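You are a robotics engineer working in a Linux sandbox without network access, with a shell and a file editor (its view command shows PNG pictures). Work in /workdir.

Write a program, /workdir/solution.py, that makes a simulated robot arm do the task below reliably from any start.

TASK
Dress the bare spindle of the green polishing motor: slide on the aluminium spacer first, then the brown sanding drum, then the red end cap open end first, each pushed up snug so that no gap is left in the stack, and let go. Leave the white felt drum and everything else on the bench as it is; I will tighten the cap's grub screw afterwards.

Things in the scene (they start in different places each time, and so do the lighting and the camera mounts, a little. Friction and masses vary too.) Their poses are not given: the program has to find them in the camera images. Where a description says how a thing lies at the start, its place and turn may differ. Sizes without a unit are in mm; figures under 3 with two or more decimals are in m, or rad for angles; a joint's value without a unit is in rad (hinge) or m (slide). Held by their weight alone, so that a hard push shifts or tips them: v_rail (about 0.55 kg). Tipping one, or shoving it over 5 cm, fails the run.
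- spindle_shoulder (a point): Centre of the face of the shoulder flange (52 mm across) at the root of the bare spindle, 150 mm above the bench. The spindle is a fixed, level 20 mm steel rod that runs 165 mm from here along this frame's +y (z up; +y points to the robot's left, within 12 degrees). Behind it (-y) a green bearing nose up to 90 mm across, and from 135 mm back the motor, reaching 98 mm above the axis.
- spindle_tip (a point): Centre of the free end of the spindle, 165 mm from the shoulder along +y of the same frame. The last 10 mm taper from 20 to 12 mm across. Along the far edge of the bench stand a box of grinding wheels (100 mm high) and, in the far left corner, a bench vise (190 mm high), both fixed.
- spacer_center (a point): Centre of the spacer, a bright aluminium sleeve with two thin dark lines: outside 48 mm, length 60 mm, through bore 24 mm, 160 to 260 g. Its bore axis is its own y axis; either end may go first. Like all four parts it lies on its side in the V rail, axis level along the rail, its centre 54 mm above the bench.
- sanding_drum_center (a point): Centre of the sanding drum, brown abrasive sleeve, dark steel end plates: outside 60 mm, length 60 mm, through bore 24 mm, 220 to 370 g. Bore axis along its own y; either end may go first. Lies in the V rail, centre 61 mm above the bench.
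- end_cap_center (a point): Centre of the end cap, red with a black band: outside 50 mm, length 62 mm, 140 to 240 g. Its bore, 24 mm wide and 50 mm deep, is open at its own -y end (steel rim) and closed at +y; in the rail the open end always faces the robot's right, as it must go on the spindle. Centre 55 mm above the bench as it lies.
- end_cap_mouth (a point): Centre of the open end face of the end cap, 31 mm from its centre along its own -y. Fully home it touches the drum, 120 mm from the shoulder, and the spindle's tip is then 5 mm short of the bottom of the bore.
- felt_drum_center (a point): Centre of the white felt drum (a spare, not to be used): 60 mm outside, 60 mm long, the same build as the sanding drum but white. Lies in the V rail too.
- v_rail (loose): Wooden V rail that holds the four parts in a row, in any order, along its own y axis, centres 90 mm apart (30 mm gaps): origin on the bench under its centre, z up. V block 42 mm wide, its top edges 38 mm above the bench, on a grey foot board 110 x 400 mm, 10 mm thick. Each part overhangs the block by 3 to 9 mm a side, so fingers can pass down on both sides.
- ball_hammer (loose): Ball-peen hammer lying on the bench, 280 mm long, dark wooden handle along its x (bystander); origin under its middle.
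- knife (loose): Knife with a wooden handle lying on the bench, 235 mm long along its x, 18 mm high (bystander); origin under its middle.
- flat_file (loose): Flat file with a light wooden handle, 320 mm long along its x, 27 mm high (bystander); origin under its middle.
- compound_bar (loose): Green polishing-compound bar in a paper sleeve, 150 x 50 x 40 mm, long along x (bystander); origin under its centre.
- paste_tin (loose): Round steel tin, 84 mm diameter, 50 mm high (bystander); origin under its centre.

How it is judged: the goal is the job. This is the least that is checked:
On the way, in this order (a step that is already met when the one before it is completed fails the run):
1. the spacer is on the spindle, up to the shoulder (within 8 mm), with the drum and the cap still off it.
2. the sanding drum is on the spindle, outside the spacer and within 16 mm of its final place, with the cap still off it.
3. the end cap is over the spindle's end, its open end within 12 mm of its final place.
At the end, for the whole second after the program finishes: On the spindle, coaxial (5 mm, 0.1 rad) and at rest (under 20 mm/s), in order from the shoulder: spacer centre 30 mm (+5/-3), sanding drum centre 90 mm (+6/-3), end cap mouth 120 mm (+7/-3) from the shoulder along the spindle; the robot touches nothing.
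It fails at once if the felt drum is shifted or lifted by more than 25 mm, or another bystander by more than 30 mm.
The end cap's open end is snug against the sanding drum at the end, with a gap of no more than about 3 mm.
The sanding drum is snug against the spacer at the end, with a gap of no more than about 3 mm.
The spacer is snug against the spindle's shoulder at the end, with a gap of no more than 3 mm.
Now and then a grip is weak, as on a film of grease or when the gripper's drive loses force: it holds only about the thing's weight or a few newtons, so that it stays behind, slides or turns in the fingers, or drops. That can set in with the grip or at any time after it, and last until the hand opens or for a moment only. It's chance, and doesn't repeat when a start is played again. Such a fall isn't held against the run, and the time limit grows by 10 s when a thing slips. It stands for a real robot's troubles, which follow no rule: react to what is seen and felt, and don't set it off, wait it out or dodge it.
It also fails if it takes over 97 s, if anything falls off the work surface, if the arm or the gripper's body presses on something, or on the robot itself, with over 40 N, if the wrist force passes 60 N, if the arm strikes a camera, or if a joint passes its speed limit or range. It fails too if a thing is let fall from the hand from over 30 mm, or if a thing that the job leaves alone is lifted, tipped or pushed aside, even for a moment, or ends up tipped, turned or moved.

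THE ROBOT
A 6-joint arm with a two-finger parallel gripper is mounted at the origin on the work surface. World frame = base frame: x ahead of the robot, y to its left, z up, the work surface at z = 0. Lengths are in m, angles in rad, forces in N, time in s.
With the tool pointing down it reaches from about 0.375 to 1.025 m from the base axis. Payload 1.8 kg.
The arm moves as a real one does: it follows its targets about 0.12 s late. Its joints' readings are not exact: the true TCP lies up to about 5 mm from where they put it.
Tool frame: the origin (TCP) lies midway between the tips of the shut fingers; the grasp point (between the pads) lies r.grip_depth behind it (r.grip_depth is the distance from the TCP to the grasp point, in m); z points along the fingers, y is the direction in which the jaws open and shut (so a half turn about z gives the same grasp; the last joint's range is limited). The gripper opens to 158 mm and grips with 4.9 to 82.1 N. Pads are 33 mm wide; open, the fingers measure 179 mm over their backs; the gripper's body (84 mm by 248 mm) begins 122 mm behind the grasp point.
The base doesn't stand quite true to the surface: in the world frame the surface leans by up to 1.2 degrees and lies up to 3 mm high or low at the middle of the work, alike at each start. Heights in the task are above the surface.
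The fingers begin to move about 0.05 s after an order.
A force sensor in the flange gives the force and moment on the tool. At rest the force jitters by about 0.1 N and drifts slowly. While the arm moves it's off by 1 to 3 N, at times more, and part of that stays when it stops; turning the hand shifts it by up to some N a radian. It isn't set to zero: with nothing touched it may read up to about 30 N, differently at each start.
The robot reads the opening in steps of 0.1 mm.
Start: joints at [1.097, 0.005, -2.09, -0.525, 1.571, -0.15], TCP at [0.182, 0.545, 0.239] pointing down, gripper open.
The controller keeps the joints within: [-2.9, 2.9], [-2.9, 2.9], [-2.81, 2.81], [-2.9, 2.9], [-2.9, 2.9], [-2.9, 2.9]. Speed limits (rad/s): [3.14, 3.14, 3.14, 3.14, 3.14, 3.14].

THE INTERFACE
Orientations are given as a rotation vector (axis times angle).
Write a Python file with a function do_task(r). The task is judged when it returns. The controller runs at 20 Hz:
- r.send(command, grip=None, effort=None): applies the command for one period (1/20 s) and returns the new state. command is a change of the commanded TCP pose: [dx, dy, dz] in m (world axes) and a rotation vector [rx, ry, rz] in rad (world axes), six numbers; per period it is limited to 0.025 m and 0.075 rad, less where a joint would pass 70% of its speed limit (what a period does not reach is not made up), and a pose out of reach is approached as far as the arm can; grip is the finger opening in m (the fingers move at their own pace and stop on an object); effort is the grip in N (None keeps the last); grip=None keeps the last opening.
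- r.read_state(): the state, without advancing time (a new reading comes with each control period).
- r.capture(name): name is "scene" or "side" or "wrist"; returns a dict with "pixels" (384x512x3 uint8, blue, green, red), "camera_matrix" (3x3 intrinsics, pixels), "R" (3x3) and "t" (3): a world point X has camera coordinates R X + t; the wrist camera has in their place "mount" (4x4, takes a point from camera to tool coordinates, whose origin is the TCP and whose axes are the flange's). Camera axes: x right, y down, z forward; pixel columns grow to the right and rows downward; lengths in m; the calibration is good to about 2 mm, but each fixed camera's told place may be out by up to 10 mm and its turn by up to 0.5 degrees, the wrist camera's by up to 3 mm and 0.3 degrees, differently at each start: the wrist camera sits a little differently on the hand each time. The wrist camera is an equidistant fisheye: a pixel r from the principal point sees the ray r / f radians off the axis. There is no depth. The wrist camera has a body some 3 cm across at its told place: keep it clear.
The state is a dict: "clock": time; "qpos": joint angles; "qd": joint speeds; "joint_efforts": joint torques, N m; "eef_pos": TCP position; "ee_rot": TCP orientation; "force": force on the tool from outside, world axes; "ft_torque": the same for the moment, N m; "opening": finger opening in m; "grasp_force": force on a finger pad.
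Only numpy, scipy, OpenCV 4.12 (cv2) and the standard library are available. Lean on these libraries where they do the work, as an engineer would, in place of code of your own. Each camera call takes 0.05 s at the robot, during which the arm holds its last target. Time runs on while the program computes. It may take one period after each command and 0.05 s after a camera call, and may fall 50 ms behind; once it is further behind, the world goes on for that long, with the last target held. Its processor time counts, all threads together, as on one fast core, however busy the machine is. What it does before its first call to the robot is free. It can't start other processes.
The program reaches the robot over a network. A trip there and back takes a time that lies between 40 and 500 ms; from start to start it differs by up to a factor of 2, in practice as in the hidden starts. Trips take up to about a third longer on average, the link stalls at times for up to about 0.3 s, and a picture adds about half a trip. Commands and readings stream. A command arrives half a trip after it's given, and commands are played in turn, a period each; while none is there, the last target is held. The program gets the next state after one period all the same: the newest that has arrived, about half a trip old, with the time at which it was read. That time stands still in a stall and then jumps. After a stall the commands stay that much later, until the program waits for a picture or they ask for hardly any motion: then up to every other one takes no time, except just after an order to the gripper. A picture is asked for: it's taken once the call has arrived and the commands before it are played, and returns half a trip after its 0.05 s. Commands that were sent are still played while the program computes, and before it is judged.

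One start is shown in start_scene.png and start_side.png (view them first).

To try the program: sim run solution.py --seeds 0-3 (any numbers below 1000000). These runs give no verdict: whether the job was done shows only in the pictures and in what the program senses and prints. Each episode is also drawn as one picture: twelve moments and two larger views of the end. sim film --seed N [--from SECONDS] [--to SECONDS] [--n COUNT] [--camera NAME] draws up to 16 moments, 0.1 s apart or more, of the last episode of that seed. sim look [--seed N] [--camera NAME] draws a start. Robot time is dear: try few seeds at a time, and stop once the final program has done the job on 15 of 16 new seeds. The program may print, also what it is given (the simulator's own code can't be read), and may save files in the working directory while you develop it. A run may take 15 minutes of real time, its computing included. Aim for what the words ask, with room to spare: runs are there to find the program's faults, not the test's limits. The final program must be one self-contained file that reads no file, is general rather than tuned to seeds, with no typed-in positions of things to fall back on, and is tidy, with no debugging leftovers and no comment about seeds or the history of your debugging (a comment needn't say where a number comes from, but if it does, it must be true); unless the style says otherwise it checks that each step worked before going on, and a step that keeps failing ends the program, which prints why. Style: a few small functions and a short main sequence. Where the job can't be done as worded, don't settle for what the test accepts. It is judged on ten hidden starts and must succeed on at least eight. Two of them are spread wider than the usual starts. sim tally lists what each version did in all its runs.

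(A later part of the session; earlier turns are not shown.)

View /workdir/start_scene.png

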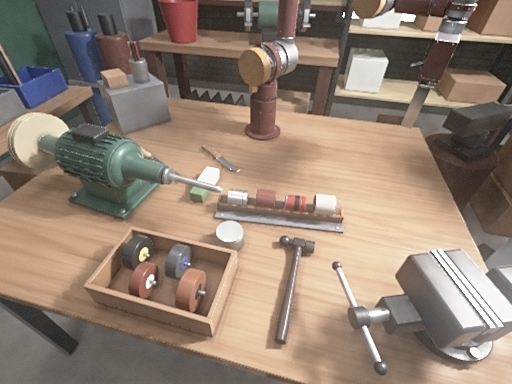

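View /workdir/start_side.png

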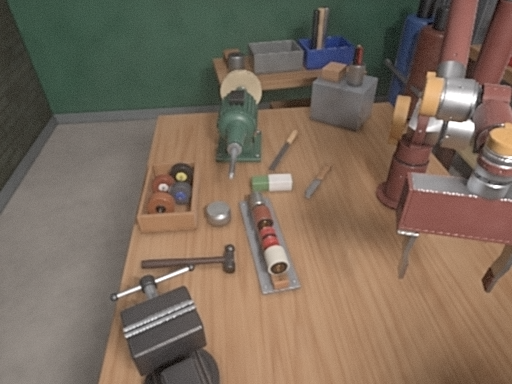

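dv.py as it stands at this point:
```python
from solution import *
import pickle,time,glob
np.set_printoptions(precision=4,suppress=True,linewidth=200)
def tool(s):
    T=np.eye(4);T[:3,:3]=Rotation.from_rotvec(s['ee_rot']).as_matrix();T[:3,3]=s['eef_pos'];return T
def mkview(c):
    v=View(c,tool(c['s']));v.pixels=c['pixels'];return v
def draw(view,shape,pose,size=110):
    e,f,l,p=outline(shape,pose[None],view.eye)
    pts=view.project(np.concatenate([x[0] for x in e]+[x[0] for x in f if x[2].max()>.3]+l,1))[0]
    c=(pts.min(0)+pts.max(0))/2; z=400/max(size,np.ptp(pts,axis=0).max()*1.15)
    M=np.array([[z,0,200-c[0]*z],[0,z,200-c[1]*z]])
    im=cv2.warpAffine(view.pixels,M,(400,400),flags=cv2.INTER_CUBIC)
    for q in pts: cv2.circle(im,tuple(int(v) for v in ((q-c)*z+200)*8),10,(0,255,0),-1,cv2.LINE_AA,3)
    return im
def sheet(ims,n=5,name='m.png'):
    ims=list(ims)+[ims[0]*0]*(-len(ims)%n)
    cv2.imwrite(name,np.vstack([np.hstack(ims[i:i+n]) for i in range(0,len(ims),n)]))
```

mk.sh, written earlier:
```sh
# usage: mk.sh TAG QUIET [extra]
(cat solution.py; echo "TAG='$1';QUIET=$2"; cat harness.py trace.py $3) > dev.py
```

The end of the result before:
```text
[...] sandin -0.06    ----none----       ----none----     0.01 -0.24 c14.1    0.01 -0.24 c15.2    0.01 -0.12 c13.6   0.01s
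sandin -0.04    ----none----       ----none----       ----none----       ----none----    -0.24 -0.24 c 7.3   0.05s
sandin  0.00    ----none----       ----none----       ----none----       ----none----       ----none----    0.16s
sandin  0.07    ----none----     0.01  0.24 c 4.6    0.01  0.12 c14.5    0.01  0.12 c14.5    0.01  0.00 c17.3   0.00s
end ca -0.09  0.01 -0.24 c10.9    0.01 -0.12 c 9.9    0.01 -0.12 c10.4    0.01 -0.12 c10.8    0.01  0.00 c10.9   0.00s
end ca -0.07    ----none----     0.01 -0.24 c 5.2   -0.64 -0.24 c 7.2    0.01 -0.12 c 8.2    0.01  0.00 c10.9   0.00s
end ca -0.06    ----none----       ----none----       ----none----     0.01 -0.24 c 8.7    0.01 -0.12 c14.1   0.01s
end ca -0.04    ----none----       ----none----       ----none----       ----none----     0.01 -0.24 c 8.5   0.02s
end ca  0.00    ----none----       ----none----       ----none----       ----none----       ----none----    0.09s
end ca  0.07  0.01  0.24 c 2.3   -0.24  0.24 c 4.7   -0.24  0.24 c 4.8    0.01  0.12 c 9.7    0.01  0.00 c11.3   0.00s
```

```bash
cd /workdir && ls lk | head -5; ls lk | wc -l; cat tcoarse.py; ls d | head -80
```

```text
100.png
101.png
102.png
103.png
104.png
90
from dv import *
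from multiprocessing import Pool
c0=[c for c in pickle.load(open('d/c_947.pkl','rb'))[0] if c['name']=='scene'][0]
def job(s):
    c=dict(c0);c['pixels']=im=cv2.imread(f'lk/{s}.png');v=View(c);sp=spot(spindle_merit,v,WORK_AREA,.15,.4,.36);ra=spot(rail_merit,v,WORK_AREA,0,.4,1.3)+[0,0,.057,0,0,0];im=im.copy()
    for p,ys,col in((sp,(0,.165),(255,0,0)),(ra,RAIL_SLOTS,(0,255,0))):
        for y in ys: cv2.circle(im,tuple(int(x) for x in v.project(shifted(p,y=y)[:3])),3,col,-1)
    im=im[110:290,110:440].copy();cv2.putText(im,str(s),(2,14),0,.5,(0,0,0),2);return im
if __name__=='__main__':
    ims=Pool(4).map(job,range(100,190));sheet(ims[:48],6);sheet(ims[48:],6,'m2.png')
F_1455.pkl
a_3587.pkl
a_6991.pkl
b_1513.pkl
b_2089.pkl
b_2342.pkl
b_2385.pkl
b_507.pkl
b_6718.pkl
b_6721.pkl
b_947.pkl
c_1243.pkl
c_2089.pkl
c_2926.pkl
c_3339.pkl
c_507.pkl
c_6718.pkl
c_947.pkl
c_981.pkl
drop_1513.pkl
drop_2342.pkl
drop_2385.pkl
drop_6721.pkl
e_1455.pkl
e_1561.pkl
e_2619.pkl
e_3154.pkl
e_3248.pkl
e_3281.pkl
e_4107.pkl
e_4981.pkl
ex1.pkl
ex2_3220.pkl
ex2_6157.pkl
ex2_7174.pkl
ex3_3220.pkl
ex3_4371.pkl
ex3_7174.pkl
solution_v11.py
```

```bash
cd /workdir && cat > t4.py <<'E'
from dv import *
from multiprocessing import Pool
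c0=[c for c in pickle.load(open('d/c_947.pkl','rb'))[0] if c['name']=='scene'][0]
def job(s):
    c=dict(c0);c['pixels']=im=cv2.imread(f'lk/{s}.png');v=View(c);sp=spot(spindle_merit,v,WORK_AREA,.15,.4,.36);ra=spot(rail_merit,v,WORK_AREA,0,.4,1.3)
    P=np.array([local(sp,shifted(ra,y=y)[:3])[:2] for y in RAIL_SLOTS])
    d=np.hypot(P[:,0],np.maximum(P[:,1]-.165,0)); i=d.argmin()
    return d[i],s,P[i],sp[[0,1,3]],ra[[0,1,3]]
if __name__=='__main__':
    np.set_printoptions(precision=3,suppress=True)
    for r in sorted(Pool(4).map(job,range(100,190)),key=lambda r:r[0])[:20]: print('%.3f'%r[0],*r[1:])
E
OMP_NUM_THREADS=1 python3 t4.py
```

```text
0.032 121 [-0.032  0.167] [ 0.581 -0.137 -0.072] [0.523 0.163 0.29 ]
0.042 138 [-0.04   0.176] [ 0.604 -0.089 -0.073] [ 0.587  0.135 -0.242]
0.060 107 [-0.031  0.216] [ 0.61  -0.121  0.077] [0.488 0.207 0.584]
0.066 167 [-0.03   0.224] [ 0.622 -0.132  0.137] [0.55  0.222 0.083]
0.069 143 [0.047 0.215] [ 0.6   -0.093 -0.023] [0.628 0.256 0.179]
0.074 152 [-0.074  0.138] [ 0.585 -0.152 -0.078] [0.502 0.127 0.156]
0.075 173 [-0.067  0.197] [ 0.631 -0.112  0.209] [ 0.529  0.113 -0.127]
0.078 159 [-0.073  0.193] [ 0.617 -0.081 -0.094] [ 0.581  0.253 -0.138]
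0.082 184 [-0.068  0.211] [ 0.596 -0.102  0.129] [ 0.525  0.139 -0.558]
0.082 163 [-0.064  0.216] [ 0.634 -0.125 -0.063] [0.544 0.226 0.299]
0.085 141 [-0.08   0.193] [ 0.612 -0.124  0.052] [0.472 0.193 0.378]
0.085 109 [-0.022  0.247] [ 0.631 -0.113  0.073] [0.549 0.262 0.318]
0.086 124 [-0.042  0.24 ] [ 0.625 -0.076  0.11 ] [0.543 0.294 0.101]
0.087 153 [-0.054  0.233] [ 0.628 -0.122  0.224] [0.521 0.23  0.011]
0.091 108 [-0.023  0.253] [ 0.594 -0.113  0.054] [0.537 0.274 0.156]
0.092 126 [-0.074  0.219] [ 0.578 -0.112  0.168] [0.399 0.211 0.531]
0.094 154 [-0.084  0.206] [ 0.588 -0.076  0.063] [ 0.496  0.261 -0.035]
0.094 186 [-0.094  0.15 ] [ 0.632 -0.142 -0.054] [ 0.561  0.149 -0.103]
0.094 157 [-0.094  0.136] [ 0.622 -0.144 -0.126] [ 0.547  0.14  -0.004]
0.098 135 [-0.091  0.203] [ 0.612 -0.084  0.014] [ 0.544  0.252 -0.193]
```

```bash
cd /workdir && sed -i "s|if name=='survey': o=.*|if name=='survey': o={k:local(out['spindle'],out[k][:3])[:2].round(3) for k in ('rail',SPACER.name,DRUM.name,CAP.name)}|" trace.py && sh mk.sh F 2; sim run dev.py --seeds 138,121
```

```text
seed 138: ran (48.24 s, 1.83 s of it while the program computed)
  peaks (forces smoothed over 0.04 s; joint_speed as a share of its limit): {'wrist_N': 12.26, 'joint_speed': 0.33}
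  printed:
    7.4 survey {'rail': array([-0.056,  0.227]), 'spacer': array([-0.053,  0.26 ]), 'sanding drum': array([-0.046,  0.347]), 'end cap': array([-0.07 ,  0.076])} 
    17.6 push spacer None ('maxF', array([ 4.5, 11.6,  2.3]), 'part', array([-0.0008,  0.0307,  0.0001]))
    20.3 inspect spacer 0.6 
    The spacer is on at 20.5 s; gap seen: 0.6 mm.
    30.5 push sanding drum None ('maxF', array([ 1.7, 10.9,  1. ]), 'part', array([-0.0013,  0.0909,  0.0006]))
    33.0 inspect sanding drum 0.8 
    The sanding drum is on at 33.2 s; gap seen: 0.8 mm.
    33.0 plan_grasp end cap [ 0.5454 -0.0073  0.0565 -0.2596  0.0145 -0.24  ] ('lift', np.float64(0.17), 'clear', np.float64(0.005))
    43.8 push end cap None ('maxF', array([ 4.9, 11.3,  4.3]), 'part', array([-0.0016,  0.1516,  0.0017]))
    46.6 inspect end cap 0.8 
    The end cap is on at 46.8 s; gap seen: 0.8 mm.
    log 1455
seed 121: ran (44.64 s, 1.82 s of it while the program computed)
  peaks (forces smoothed over 0.04 s; joint_speed as a share of its limit): {'wrist_N': 21.26, 'joint_speed': 0.52}
  printed:
    6.9 survey {'rail': array([-0.093,  0.328]), 'spacer': array([-0.038,  0.185]), 'sanding drum': array([-0.102,  0.353]), 'end cap': array([-0.071,  0.27 ])} 
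    6.9 plan_grasp spacer [ 0.5521  0.0213  0.0559  0.3512 -0.2389 -0.24  ] ('lift', np.float64(0.17), 'clear', np.float64(0.012))
    17.5 push spacer None ('maxF', array([ 8.8, 15.4, 14.6]), 'part', array([0.0009, 0.0295, 0.0019]))
    20.3 inspect spacer -0.1 
    The spacer is on at 20.5 s; gap seen: 0.0 mm.
    29.8 push sanding drum None ('maxF', array([ 1.9, 12. ,  2.5]), 'part', array([0.0021, 0.0904, 0.0005]))
    32.2 inspect sanding drum 0.0 
    The sanding drum is on at 32.4 s; gap seen: 0.0 mm.
    40.4 push end cap None ('maxF', array([ 2. , 12.1,  2. ]), 'part', array([0.0018, 0.1533, 0.0008]))
    43.1 inspect end cap 1.1 
    The end cap is on at 43.2 s; gap seen: 1.1 mm.
    log 5191
seed 121 drawn, picture: /workdir/pics/film_48_121.png
seed 138 drawn, picture: /workdir/pics/film_48_138.png
2 run
```

View /workdir/pics/film_48_138.png

View /workdir/pics/film_48_121.png

```bash
cd /workdir && sim tally | tail -4
```

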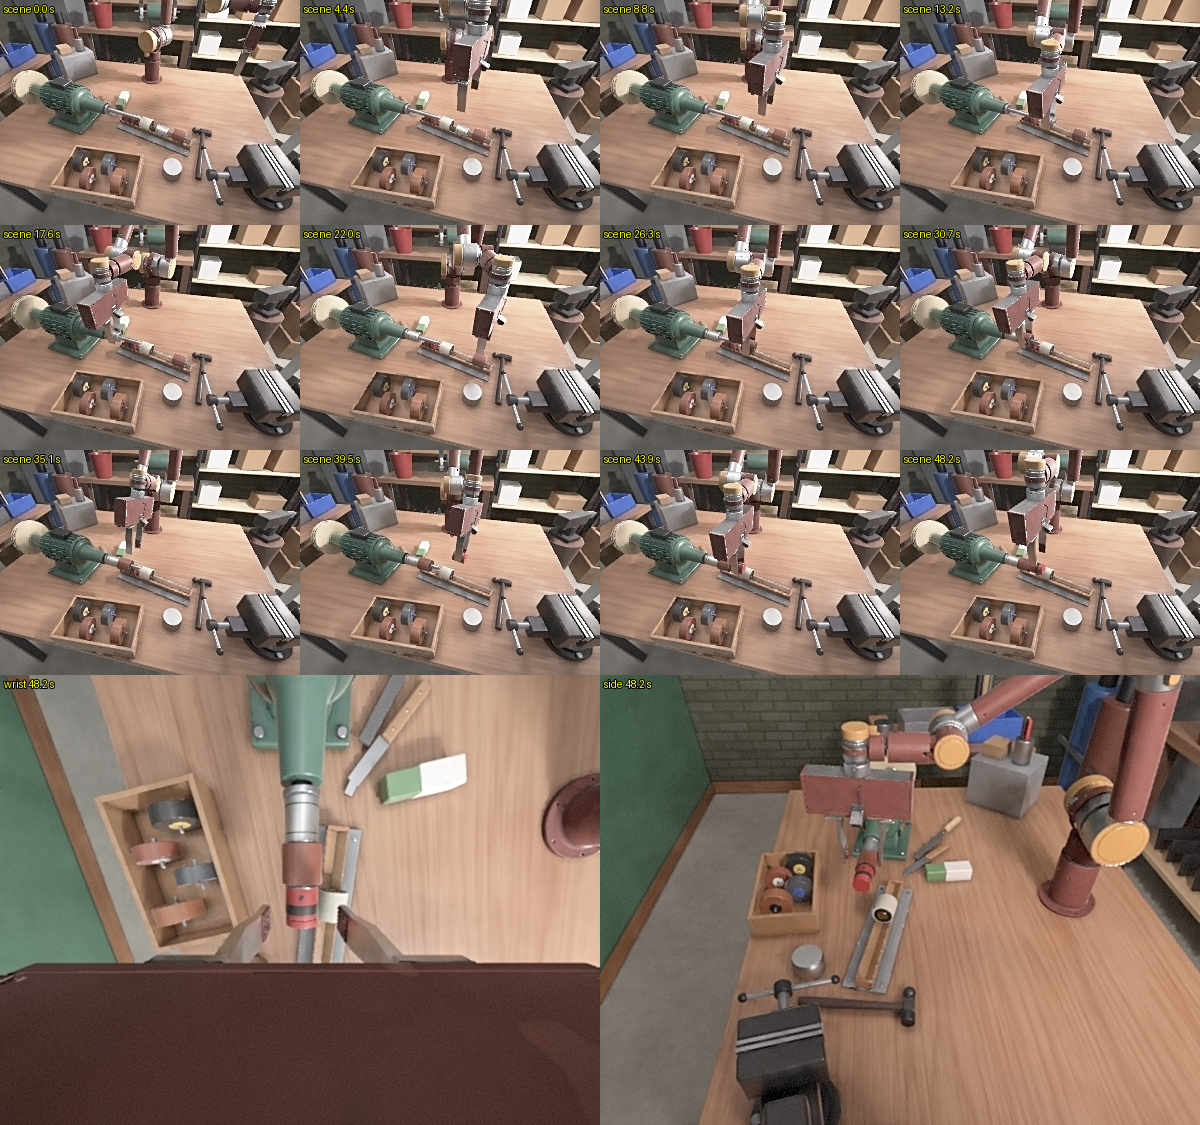

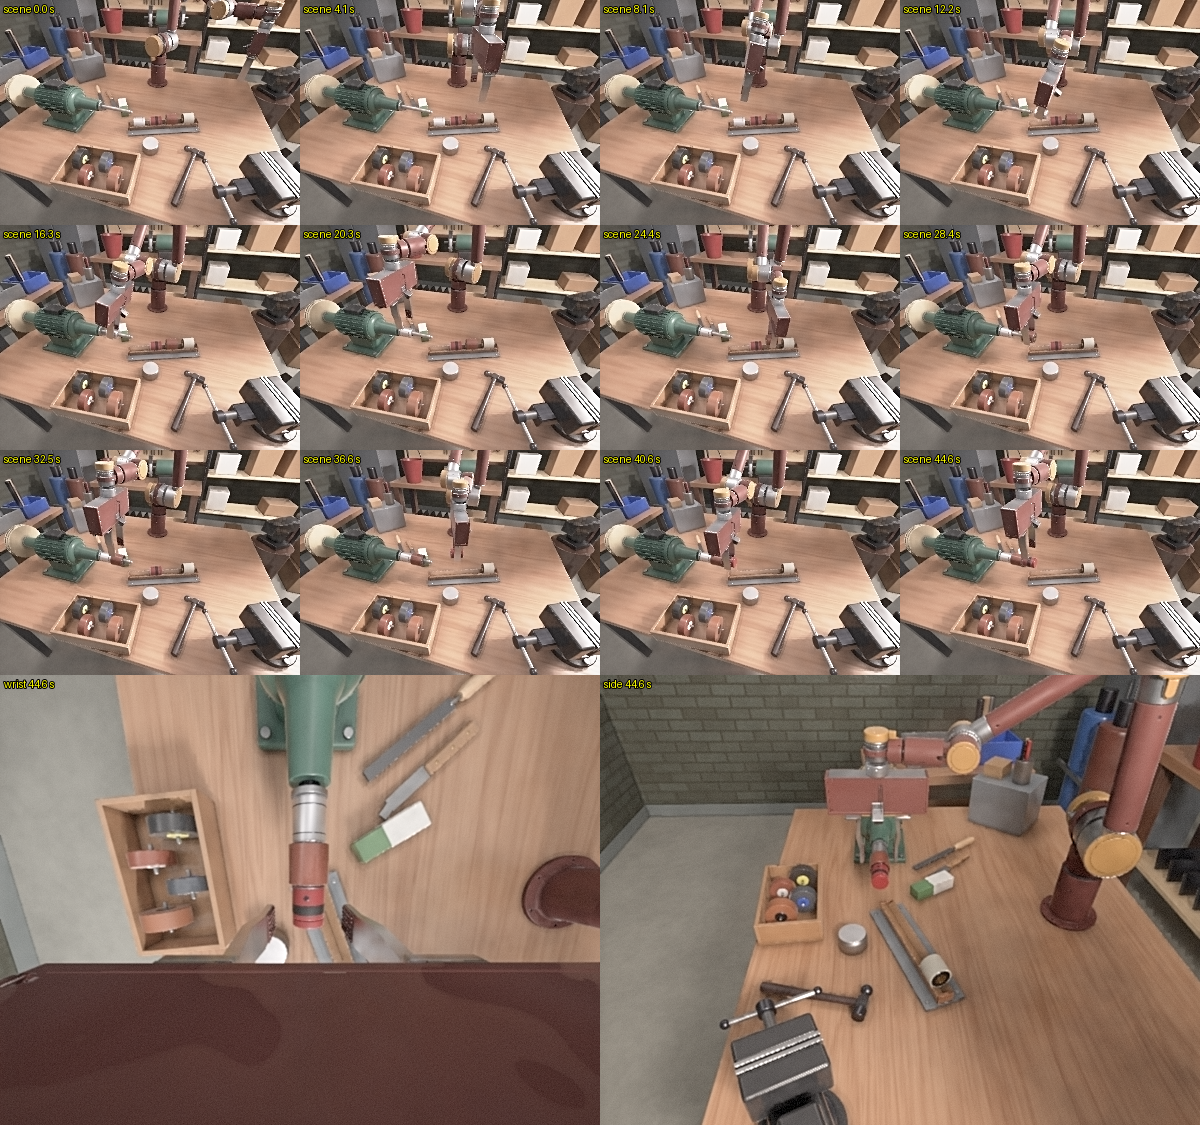

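```text
version 11, dev.py: 4 runs, on seeds 11,13,15,17; peak wrist force 16 N, highest fall 101 mm, largest shift of a thing to be left alone 9 mm
version 12, dev.py: 1 runs, on seeds 138; peak wrist force 12 N, highest fall 0 mm, largest shift of a thing to be left alone 0 mm
version 13, dev.py: 2 runs, on seeds 121,138; peak wrist force 21 N, highest fall 1 mm, largest shift of a thing to be left alone 1 mm
The program as it stands hasn't run.
```

```bash
cd /workdir && sim run solution.py --seeds 200-203; sim tally | tail -2
```

```text
seed 200: ran (45.83 s, 1.8 s of it while the program computed)
  peaks (forces smoothed over 0.04 s; joint_speed as a share of its limit): {'wrist_N': 11.89, 'joint_speed': 0.29}
  printed:
    The spacer is on at 20.2 s; gap seen: 0.0 mm.
    The sanding drum is on at 32.4 s; gap seen: 0.1 mm.
    The end cap is on at 44.5 s; gap seen: 1.2 mm.
seed 201: ran (44.59 s, 2.04 s of it while the program computed)
  peaks (forces smoothed over 0.04 s; joint_speed as a share of its limit): {'wrist_N': 11.18, 'joint_speed': 0.33}
  printed:
    The spacer is on at 20.1 s; gap seen: 0.2 mm.
    The sanding drum is on at 31.8 s; gap seen: 0.0 mm.
    The end cap is on at 43.2 s; gap seen: 1.0 mm.
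seed 202: ran (45.21 s, 1.52 s of it while the program computed)
  peaks (forces smoothed over 0.04 s; joint_speed as a share of its limit): {'wrist_N': 10.98, 'joint_speed': 0.46}
  printed:
    The spacer is on at 20.9 s; gap seen: 0.1 mm.
    The sanding drum is on at 33.2 s; gap seen: 0.6 mm.
    The end cap is on at 43.8 s; gap seen: 0.8 mm.
seed 203: ran (44.79 s, 1.71 s of it while the program computed)
  peaks (forces smoothed over 0.04 s; joint_speed as a share of its limit): {'wrist_N': 11.66, 'joint_speed': 0.4}
  printed:
    The spacer is on at 19.9 s; gap seen: 0.0 mm.
    The sanding drum is on at 31.8 s; gap seen: 0.8 mm.
    The end cap is on at 43.5 s; gap seen: 1.0 mm.
seed 200 drawn, picture: /workdir/pics/film_52_200.png
seed 201 drawn, picture: /workdir/pics/film_52_201.png
seed 202 drawn, picture: /workdir/pics/film_52_202.png
seed 203 drawn, picture: /workdir/pics/film_52_203.png
4 run
version 13, dev.py: 2 runs, on seeds 121,138; peak wrist force 21 N, highest fall 1 mm, largest shift of a thing to be left alone 1 mm
version 14, solution.py as it stands: 4 runs, on seeds 200-203; peak wrist force 12 N, highest fall 1 mm, largest shift of a thing to be left alone 5 mm
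```

```bash
cd /workdir && sim film --help; sim look --help; python3 - <<'E'
import cv2,numpy as np
ims=[cv2.imread(f'pics/film_52_{s}.png')[675:] for s in range(200,204)]
cv2.imwrite('m.png',np.vstack(ims))
E
```

View /workdir/m.png

```text
usage: sim film [-h] [--seed SEED] [--from START] [--to STOP] [--n N]
                [--camera CAMERA]

options:
  -h, --help       show this help message and exit
  --seed SEED
  --from START
  --to STOP
  --n N
  --camera CAMERA
usage: sim look [-h] [--seed SEED] [--camera CAMERA]

options:
  -h, --help       show this help message and exit
  --seed SEED
  --camera CAMERA
```

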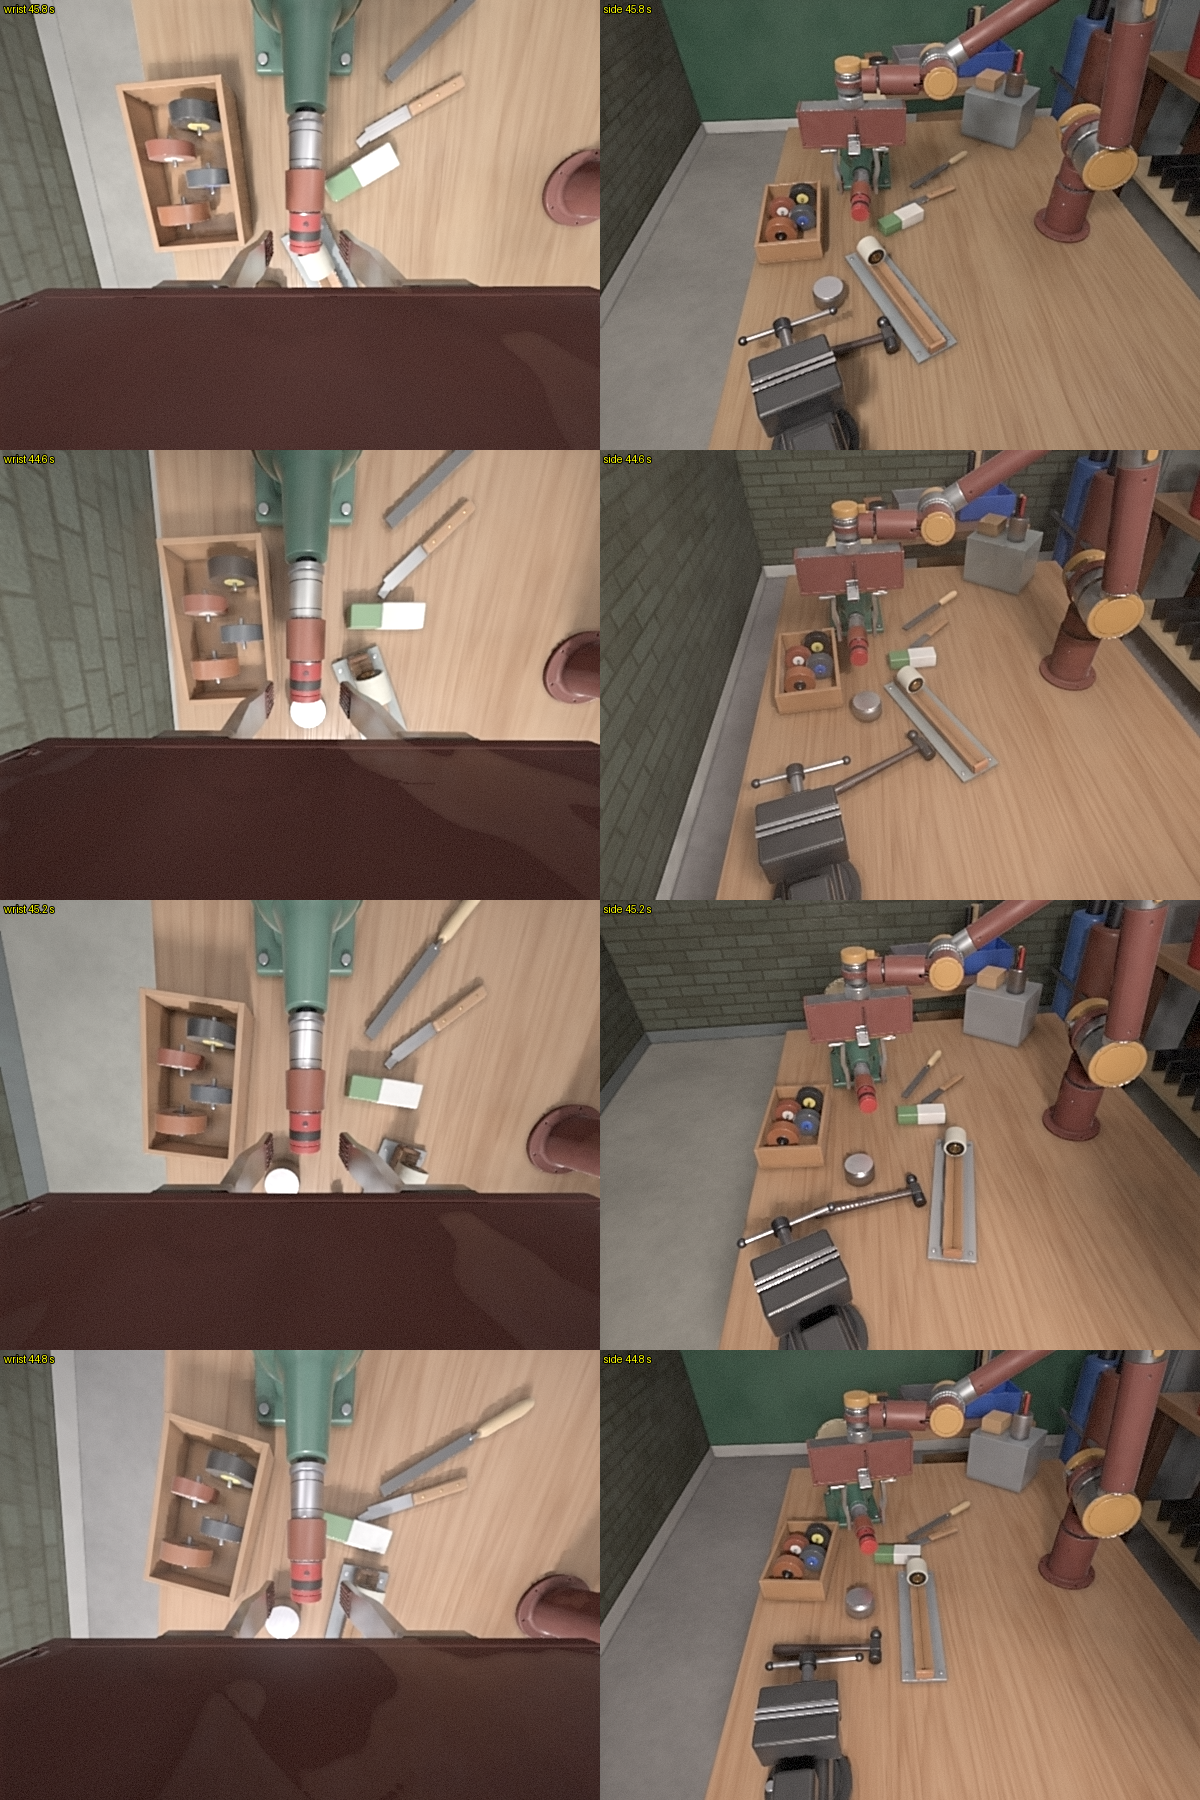

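```bash
cd /workdir && for s in 200 201 202 203; do sim film --seed $s --from 0 --to 44 --n 2 --camera side; done; python3 -c "
import cv2,glob,os
for f in sorted(glob.glob('pics/*'),key=os.path.getmtime)[-4:]: print(f,cv2.imread(f).shape)"
```

```text
picture: /workdir/pics/part_4_200.png
picture: /workdir/pics/part_5_201.png
picture: /workdir/pics/part_6_202.png
picture: /workdir/pics/part_7_203.png
pics/part_4_200.png (450, 1200, 3)
pics/part_5_201.png (450, 1200, 3)
pics/part_6_202.png (450, 1200, 3)
pics/part_7_203.png (450, 1200, 3)
```

```bash
cd /workdir && python3 - <<'E'
import cv2,numpy as np
o=[]
for k,s in zip(range(4,8),range(200,204)):
    im=cv2.imread(f'pics/part_{k}_{s}.png');a,b=im[:,:600],im[:,600:]
    d=np.clip(128+2.5*(a.astype(float)-b),0,255).astype(np.uint8)[130:400,150:450]
    o.append(cv2.resize(d,None,fx=2,fy=2,interpolation=cv2.INTER_CUBIC))
cv2.imwrite('m.png',np.vstack([np.hstack(o[:2]),np.hstack(o[2:])]))
E
```

View /workdir/m.png

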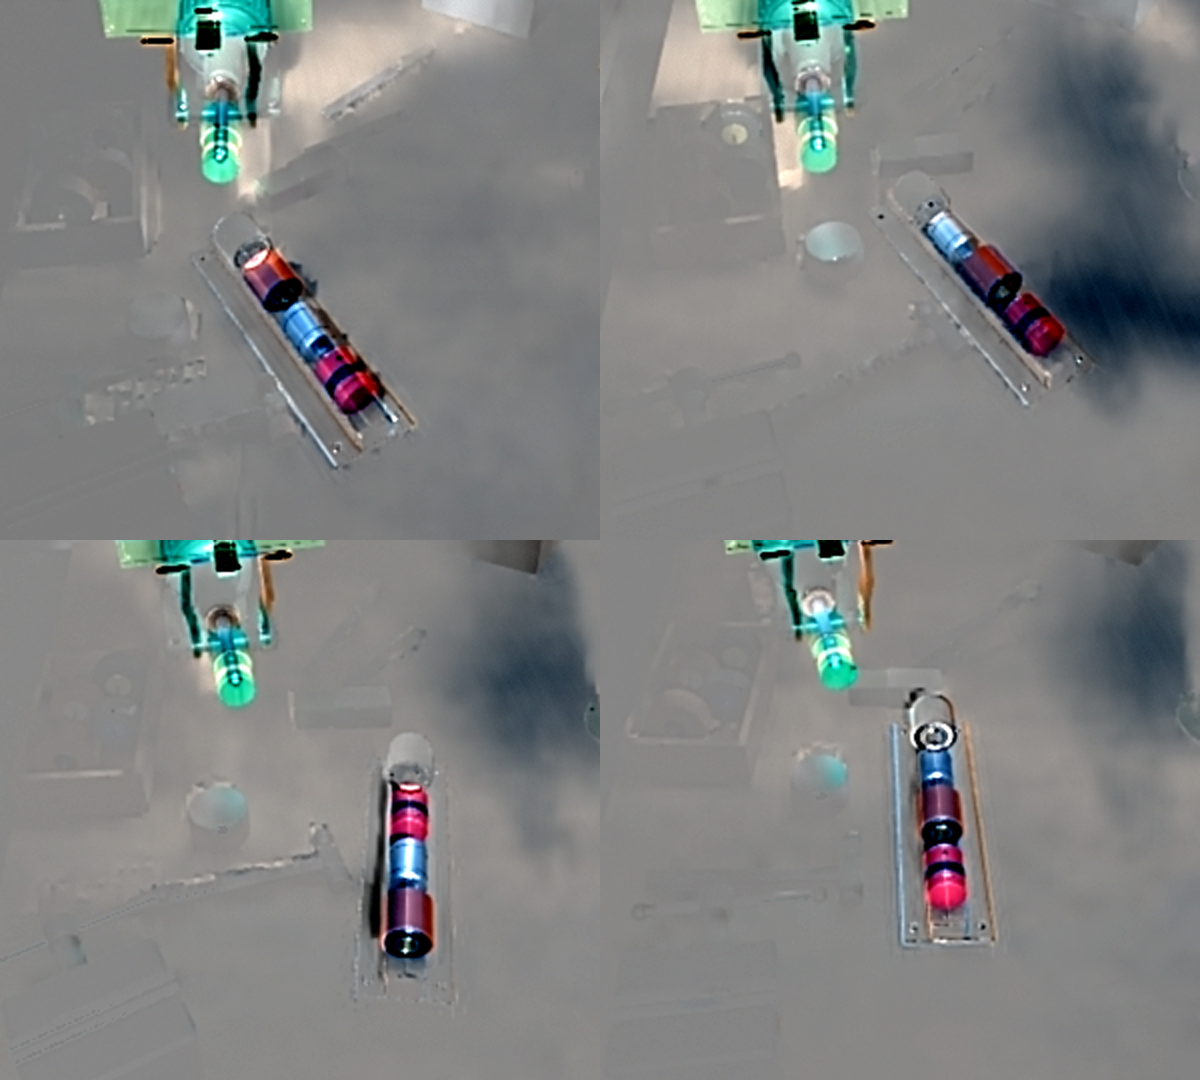

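```bash
cd /workdir && cat harness.py dv.py; sim run dev.py --seeds 203 | head -20; ls -t d | head -3
```

```text


import pickle as _pk, time as _tm, traceback as _tb
np.set_printoptions(precision=4, suppress=True, linewidth=200)
class _Log:
    def __init__(s, r): s.r=r; s.grip_depth=r.grip_depth; s.shots=[]; s.log=[]; s.cmd=np.zeros(3)
    def send(s, c, grip=None, effort=None):
        st=s.r.send(c, grip=grip, effort=effort); s.cmd=s.cmd+np.asarray(c)[:3]; s.log.append((s.cmd,grip,effort,st)); return st
    def read_state(s): return s.r.read_state()
    def capture(s, n):
        c=s.r.capture(n); d=dict(c); d['name']=n; d['s']=s.r.read_state(); s.shots.append(d); return c
_inner=do_task
NOTES=[]
def do_task(r):
    global _L
    _L=L=_Log(r)
    try: _inner(L)
    except Exception: print(_tb.format_exc())
    k=int(abs([c for c in L.shots if c['name']=='scene'][0]['t'][0])*1e5)
    print('log',k)
    _pk.dump((L.shots,L.log,NOTES),open('d/%s_%d.pkl'%(TAG,k),'wb'))
from solution import *
import pickle,time,glob
np.set_printoptions(precision=4,suppress=True,linewidth=200)
def tool(s):
    T=np.eye(4);T[:3,:3]=Rotation.from_rotvec(s['ee_rot']).as_matrix();T[:3,3]=s['eef_pos'];return T
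def mkview(c):
    v=View(c,tool(c['s']));v.pixels=c['pixels'];return v
def draw(view,shape,pose,size=110):
    e,f,l,p=outline(shape,pose[None],view.eye)
    pts=view.project(np.concatenate([x[0] for x in e]+[x[0] for x in f if x[2].max()>.3]+l,1))[0]
    c=(pts.min(0)+pts.max(0))/2; z=400/max(size,np.ptp(pts,axis=0).max()*1.15)
    M=np.array([[z,0,200-c[0]*z],[0,z,200-c[1]*z]])
    im=cv2.warpAffine(view.pixels,M,(400,400),flags=cv2.INTER_CUBIC)
    for q in pts: cv2.circle(im,tuple(int(v) for v in ((q-c)*z+200)*8),10,(0,255,0),-1,cv2.LINE_AA,3)
    return im
def sheet(ims,n=5,name='m.png'):
    ims=list(ims)+[ims[0]*0]*(-len(ims)%n)
    cv2.imwrite(name,np.vstack([np.hstack(ims[i:i+n]) for i in range(0,len(ims),n)]))
seed 203: ran (45.63 s, 2.19 s of it while the program computed)
  peaks (forces smoothed over 0.04 s; joint_speed as a share of its limit): {'wrist_N': 13.46, 'joint_speed': 0.4}
  printed:
    7.3 survey {'rail': array([-0.1  ,  0.349]), 'spacer': array([-0.108,  0.308]), 'sanding drum': array([-0.091,  0.395]), 'end cap': array([-0.073,  0.487])} 
    17.7 push spacer None ('maxF', array([ 1.5, 13.6,  1.6]), 'part', array([ 0.0015,  0.0305, -0.001 ]))
    20.2 inspect spacer -0.2 
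    The spacer is on at 20.4 s; gap seen: 0.0 mm.
    29.7 push sanding drum None ('maxF', array([ 1.5, 11.4,  1.8]), 'part', array([ 0.0012,  0.0905, -0.0003]))
    32.3 inspect sanding drum 0.5 
    The sanding drum is on at 32.5 s; gap seen: 0.5 mm.
    41.5 push end cap None ('maxF', array([ 1.3, 11. ,  2.6]), 'part', array([0.0012, 0.1523, 0.0001]))
    44.1 inspect end cap 0.9 
    The end cap is on at 44.2 s; gap seen: 0.9 mm.
    log 2011
seed 203 drawn, picture: /workdir/pics/film_53_203.png
1 run
F_2011.pkl
F_1455.pkl
F_5191.pkl
```

```bash
cd /workdir && cat > t5.py <<'E'
from dv import *
import sys
S={p.name:p for p in STACK}
GD=.0115
def handpose(s):
    t=Rotation.from_rotvec(s['ee_rot']);yaw,roll,pitch=(t*TOOL_IN_HAND.inv()).as_euler('ZYX')
    return np.r_[s['eef_pos']-t.apply([0,0,GD]),yaw,pitch,roll]
for f in sorted(glob.glob('d/F_*.pkl')+glob.glob('d/e_*.pkl')+glob.glob('d/c_*.pkl')):
    shots,log,notes=pickle.load(open(f,'rb'))
    off=jaw_offset(View(shots[0],np.eye(4)),shots[0]['s']['opening'])
    def view(c):
        T=tool(c['s']);T[:3,3]-=T[:3,:3]@[0,off,0];return View(c,T)
    out=[];clk=np.array([l[3]['clock'] for l in log])
    for i,n in enumerate(notes):
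        if n[0]=='close_on' and n[4] is not None:
            p=S[n[1][0]];c=shots[n[3]];h=handpose(c['s']);v=view(c)
            g=carried(h,n[4]);seen=polish(p,[v],g,x=.002,y=.002,z=.003,yaw=.02)
            st=log[np.searchsorted(clk,n[2])][3];h2=handpose(st)
            F=turn_of(h).inv().apply(st['force']-c['s']['force'])
            j=jaw_offset(View(c,np.eye(4)),c['s']['opening'])-off
            r='seen %4.1f mv %4.1f yaw %5.3f Fx %4.1f jaw %4.1f'%(1e3*local(h,seen[:3])[0],1e3*local(h,h2[:3])[0],(seen[3]-h[3]+1)%np.pi-1,F[0],-j*1e3)
            m=[m for m in notes[i:] if m[0]=='check_hold' and m[4] is not None]
            if m:
                m=m[0];c=shots[m[3]];h=handpose(c['s']);v=view(c)
                s2=polish(p,[v],carried(h,m[4]),x=.002,y=.001)
                r+=' held %4.1f'%(1e3*local(h,s2[:3])[0])
            out.append(p.name[:3]+' '+r)
    print(f,'off %.1f'%(off*1e3));print('   '+'\n   '.join(out))
E
python3 t5.py
```

```text
d/F_1455.pkl off -5.0
   spa seen -0.4 mv  0.1 yaw 0.001 Fx  1.2 jaw -0.6 held -0.5
   san seen -0.9 mv -0.5 yaw -0.010 Fx  0.6 jaw -0.6 held -1.0
   end seen  1.5 mv  2.0 yaw 0.001 Fx -1.3 jaw -1.0 held -0.9
d/F_2011.pkl off -0.4
   spa seen -2.5 mv -3.5 yaw -0.011 Fx  2.1 jaw -0.0 held -0.0
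   san seen -4.5 mv -4.7 yaw -0.014 Fx  0.9 jaw -0.2 held -0.2
   end seen -3.2 mv -3.0 yaw -0.023 Fx  1.0 jaw -0.0 held  0.0
d/F_5191.pkl off 1.4
   spa seen -0.5 mv -0.1 yaw -0.001 Fx -0.5 jaw -0.0 held -0.1
   san seen -0.3 mv  0.0 yaw 0.002 Fx  0.1 jaw -0.0 held -0.4
   end seen -1.5 mv -2.3 yaw -0.006 Fx  0.8 jaw -0.0 held -0.3
d/c_1243.pkl off -0.0
   spa seen  1.0 mv -0.1 yaw 0.004 Fx  1.0 jaw  0.2 held  0.0
   san seen -1.3 mv -1.9 yaw 0.017 Fx  0.2 jaw  0.2 held  0.3
   end seen  0.0 mv -0.6 yaw 0.023 Fx  0.4 jaw  0.2 held  0.1
d/c_2089.pkl off -2.0
   spa seen -0.2 mv -0.5 yaw -0.003 Fx  1.1 jaw -0.0 held  0.0
   san seen  0.0 mv -0.5 yaw -0.001 Fx  1.0 jaw  0.4 held -0.2
   end seen  0.0 mv -0.3 yaw 0.002 Fx  1.3 jaw  0.2 held  0.1
d/c_2926.pkl off -0.0
   spa seen  0.6 mv  0.2 yaw -0.007 Fx  0.8 jaw -1.2 held -0.2
   san seen  0.1 mv -0.0 yaw -0.007 Fx  0.4 jaw -0.2 held -0.3
   end seen  0.2 mv  0.0 yaw -0.001 Fx  0.7 jaw -1.6 held -0.1
d/c_3339.pkl off -0.0
   spa seen -1.7 mv -2.2 yaw -0.008 Fx  0.9 jaw -0.2 held -0.0
   san seen -1.9 mv -2.3 yaw -0.012 Fx  1.4 jaw -0.0 held  0.0
   end seen -2.1 mv -2.8 yaw -0.002 Fx  0.9 jaw -0.0 held -0.3
d/c_507.pkl off -3.4
   spa seen  0.1 mv -0.3 yaw -0.006 Fx  0.6 jaw -0.0 held  0.2
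   san seen -0.6 mv -1.1 yaw -0.007 Fx  1.7 jaw -0.0 held  0.2
   end seen -0.4 mv -0.9 yaw 0.008 Fx  1.5 jaw -0.0 held -0.2
d/c_6718.pkl off -0.8
   spa seen -0.5 mv -0.5 yaw -0.000 Fx  0.6 jaw -0.0 held -0.3
   san seen  1.7 mv  0.7 yaw 0.006 Fx  1.5 jaw -0.0 held  0.1
   end seen  0.3 mv  0.6 yaw -0.001 Fx -0.4 jaw -0.0 held -0.0
d/c_947.pkl off -0.6
   spa seen  1.0 mv  1.2 yaw -0.004 Fx -0.3 jaw -0.2 held -0.4
   san seen -0.4 mv -0.3 yaw -0.003 Fx  0.6 jaw -0.2 held -0.2
   end seen -1.1 mv -2.2 yaw 0.011 Fx  1.1 jaw -0.2 held  0.2
d/c_981.pkl off -0.8
   spa seen  0.5 mv  0.5 yaw -0.000 Fx  0.9 jaw -0.0 held -0.0
   san seen  1.9 mv  1.4 yaw -0.001 Fx -0.7 jaw  0.2 held  0.3
   end seen -1.0 mv -1.8 yaw 0.007 Fx  0.2 jaw -0.0 held  0.2
d/e_1455.pkl off -5.0
   spa seen -0.3 mv  0.1 yaw 0.001 Fx  1.6 jaw -0.6 held -0.5
   san seen -1.0 mv -0.9 yaw -0.007 Fx  0.3 jaw -0.6 held -0.8
d/e_1561.pkl off 1.6
   spa seen  0.4 mv -0.4 yaw -0.000 Fx  0.1 jaw -0.2 held -0.3
   san seen  0.8 mv  0.3 yaw -0.009 Fx  0.6 jaw -0.2 held -0.2
   end seen  0.1 mv -0.3 yaw -0.007 Fx  0.8 jaw -0.0 held -0.3
d/e_2619.pkl off 0.8
   spa seen  0.9 mv -0.2 yaw -0.004 Fx  0.4 jaw  0.4 held  0.1
   san seen  0.9 mv -0.5 yaw -0.005 Fx  0.2 jaw  0.4 held  0.5
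   end seen -0.4 mv -1.3 yaw 0.004 Fx -1.0 jaw  0.2 held  0.0
d/e_3154.pkl off -1.4
   spa seen  0.8 mv  0.1 yaw -0.004 Fx  0.8 jaw  0.2 held  0.2
   san seen  0.1 mv -0.5 yaw 0.000 Fx -1.5 jaw  0.2 held  0.0
   end seen -0.4 mv -0.2 yaw -0.016 Fx  0.0 jaw  0.2 held  0.1
d/e_3248.pkl off -1.2
   spa seen  1.4 mv  1.4 yaw 0.004 Fx -0.5 jaw -0.0 held  0.1
   san seen  1.9 mv  1.5 yaw 0.002 Fx -0.3 jaw -0.0 held  0.1
   end seen -1.0 mv -1.2 yaw -0.003 Fx  0.8 jaw -0.0 held  0.0
d/e_3281.pkl off 2.0
   spa seen -0.0 mv -0.0 yaw 0.005 Fx  1.6 jaw -0.2 held -0.1
   san seen -0.5 mv -0.3 yaw -0.003 Fx -0.4 jaw -0.2 held -0.2
   end seen -0.4 mv -0.5 yaw -0.011 Fx  1.2 jaw -0.2 held -0.2
d/e_4107.pkl off 1.2
   spa seen  1.7 mv  1.2 yaw -0.005 Fx -0.7 jaw  0.6 held  0.2
   san seen  1.4 mv  0.3 yaw 0.000 Fx -0.1 jaw  0.4 held  0.4
   end seen  0.2 mv -0.4 yaw 0.010 Fx  0.4 jaw  0.2 held  0.1
d/e_4981.pkl off -1.6
   spa seen  0.8 mv  0.3 yaw -0.001 Fx  0.4 jaw -0.0 held  0.0
   san seen -0.6 mv -1.1 yaw -0.005 Fx  1.4 jaw -0.0 held  0.1
   end seen -1.3 mv -3.1 yaw -0.002 Fx  0.5 jaw -0.0 held -0.0
```

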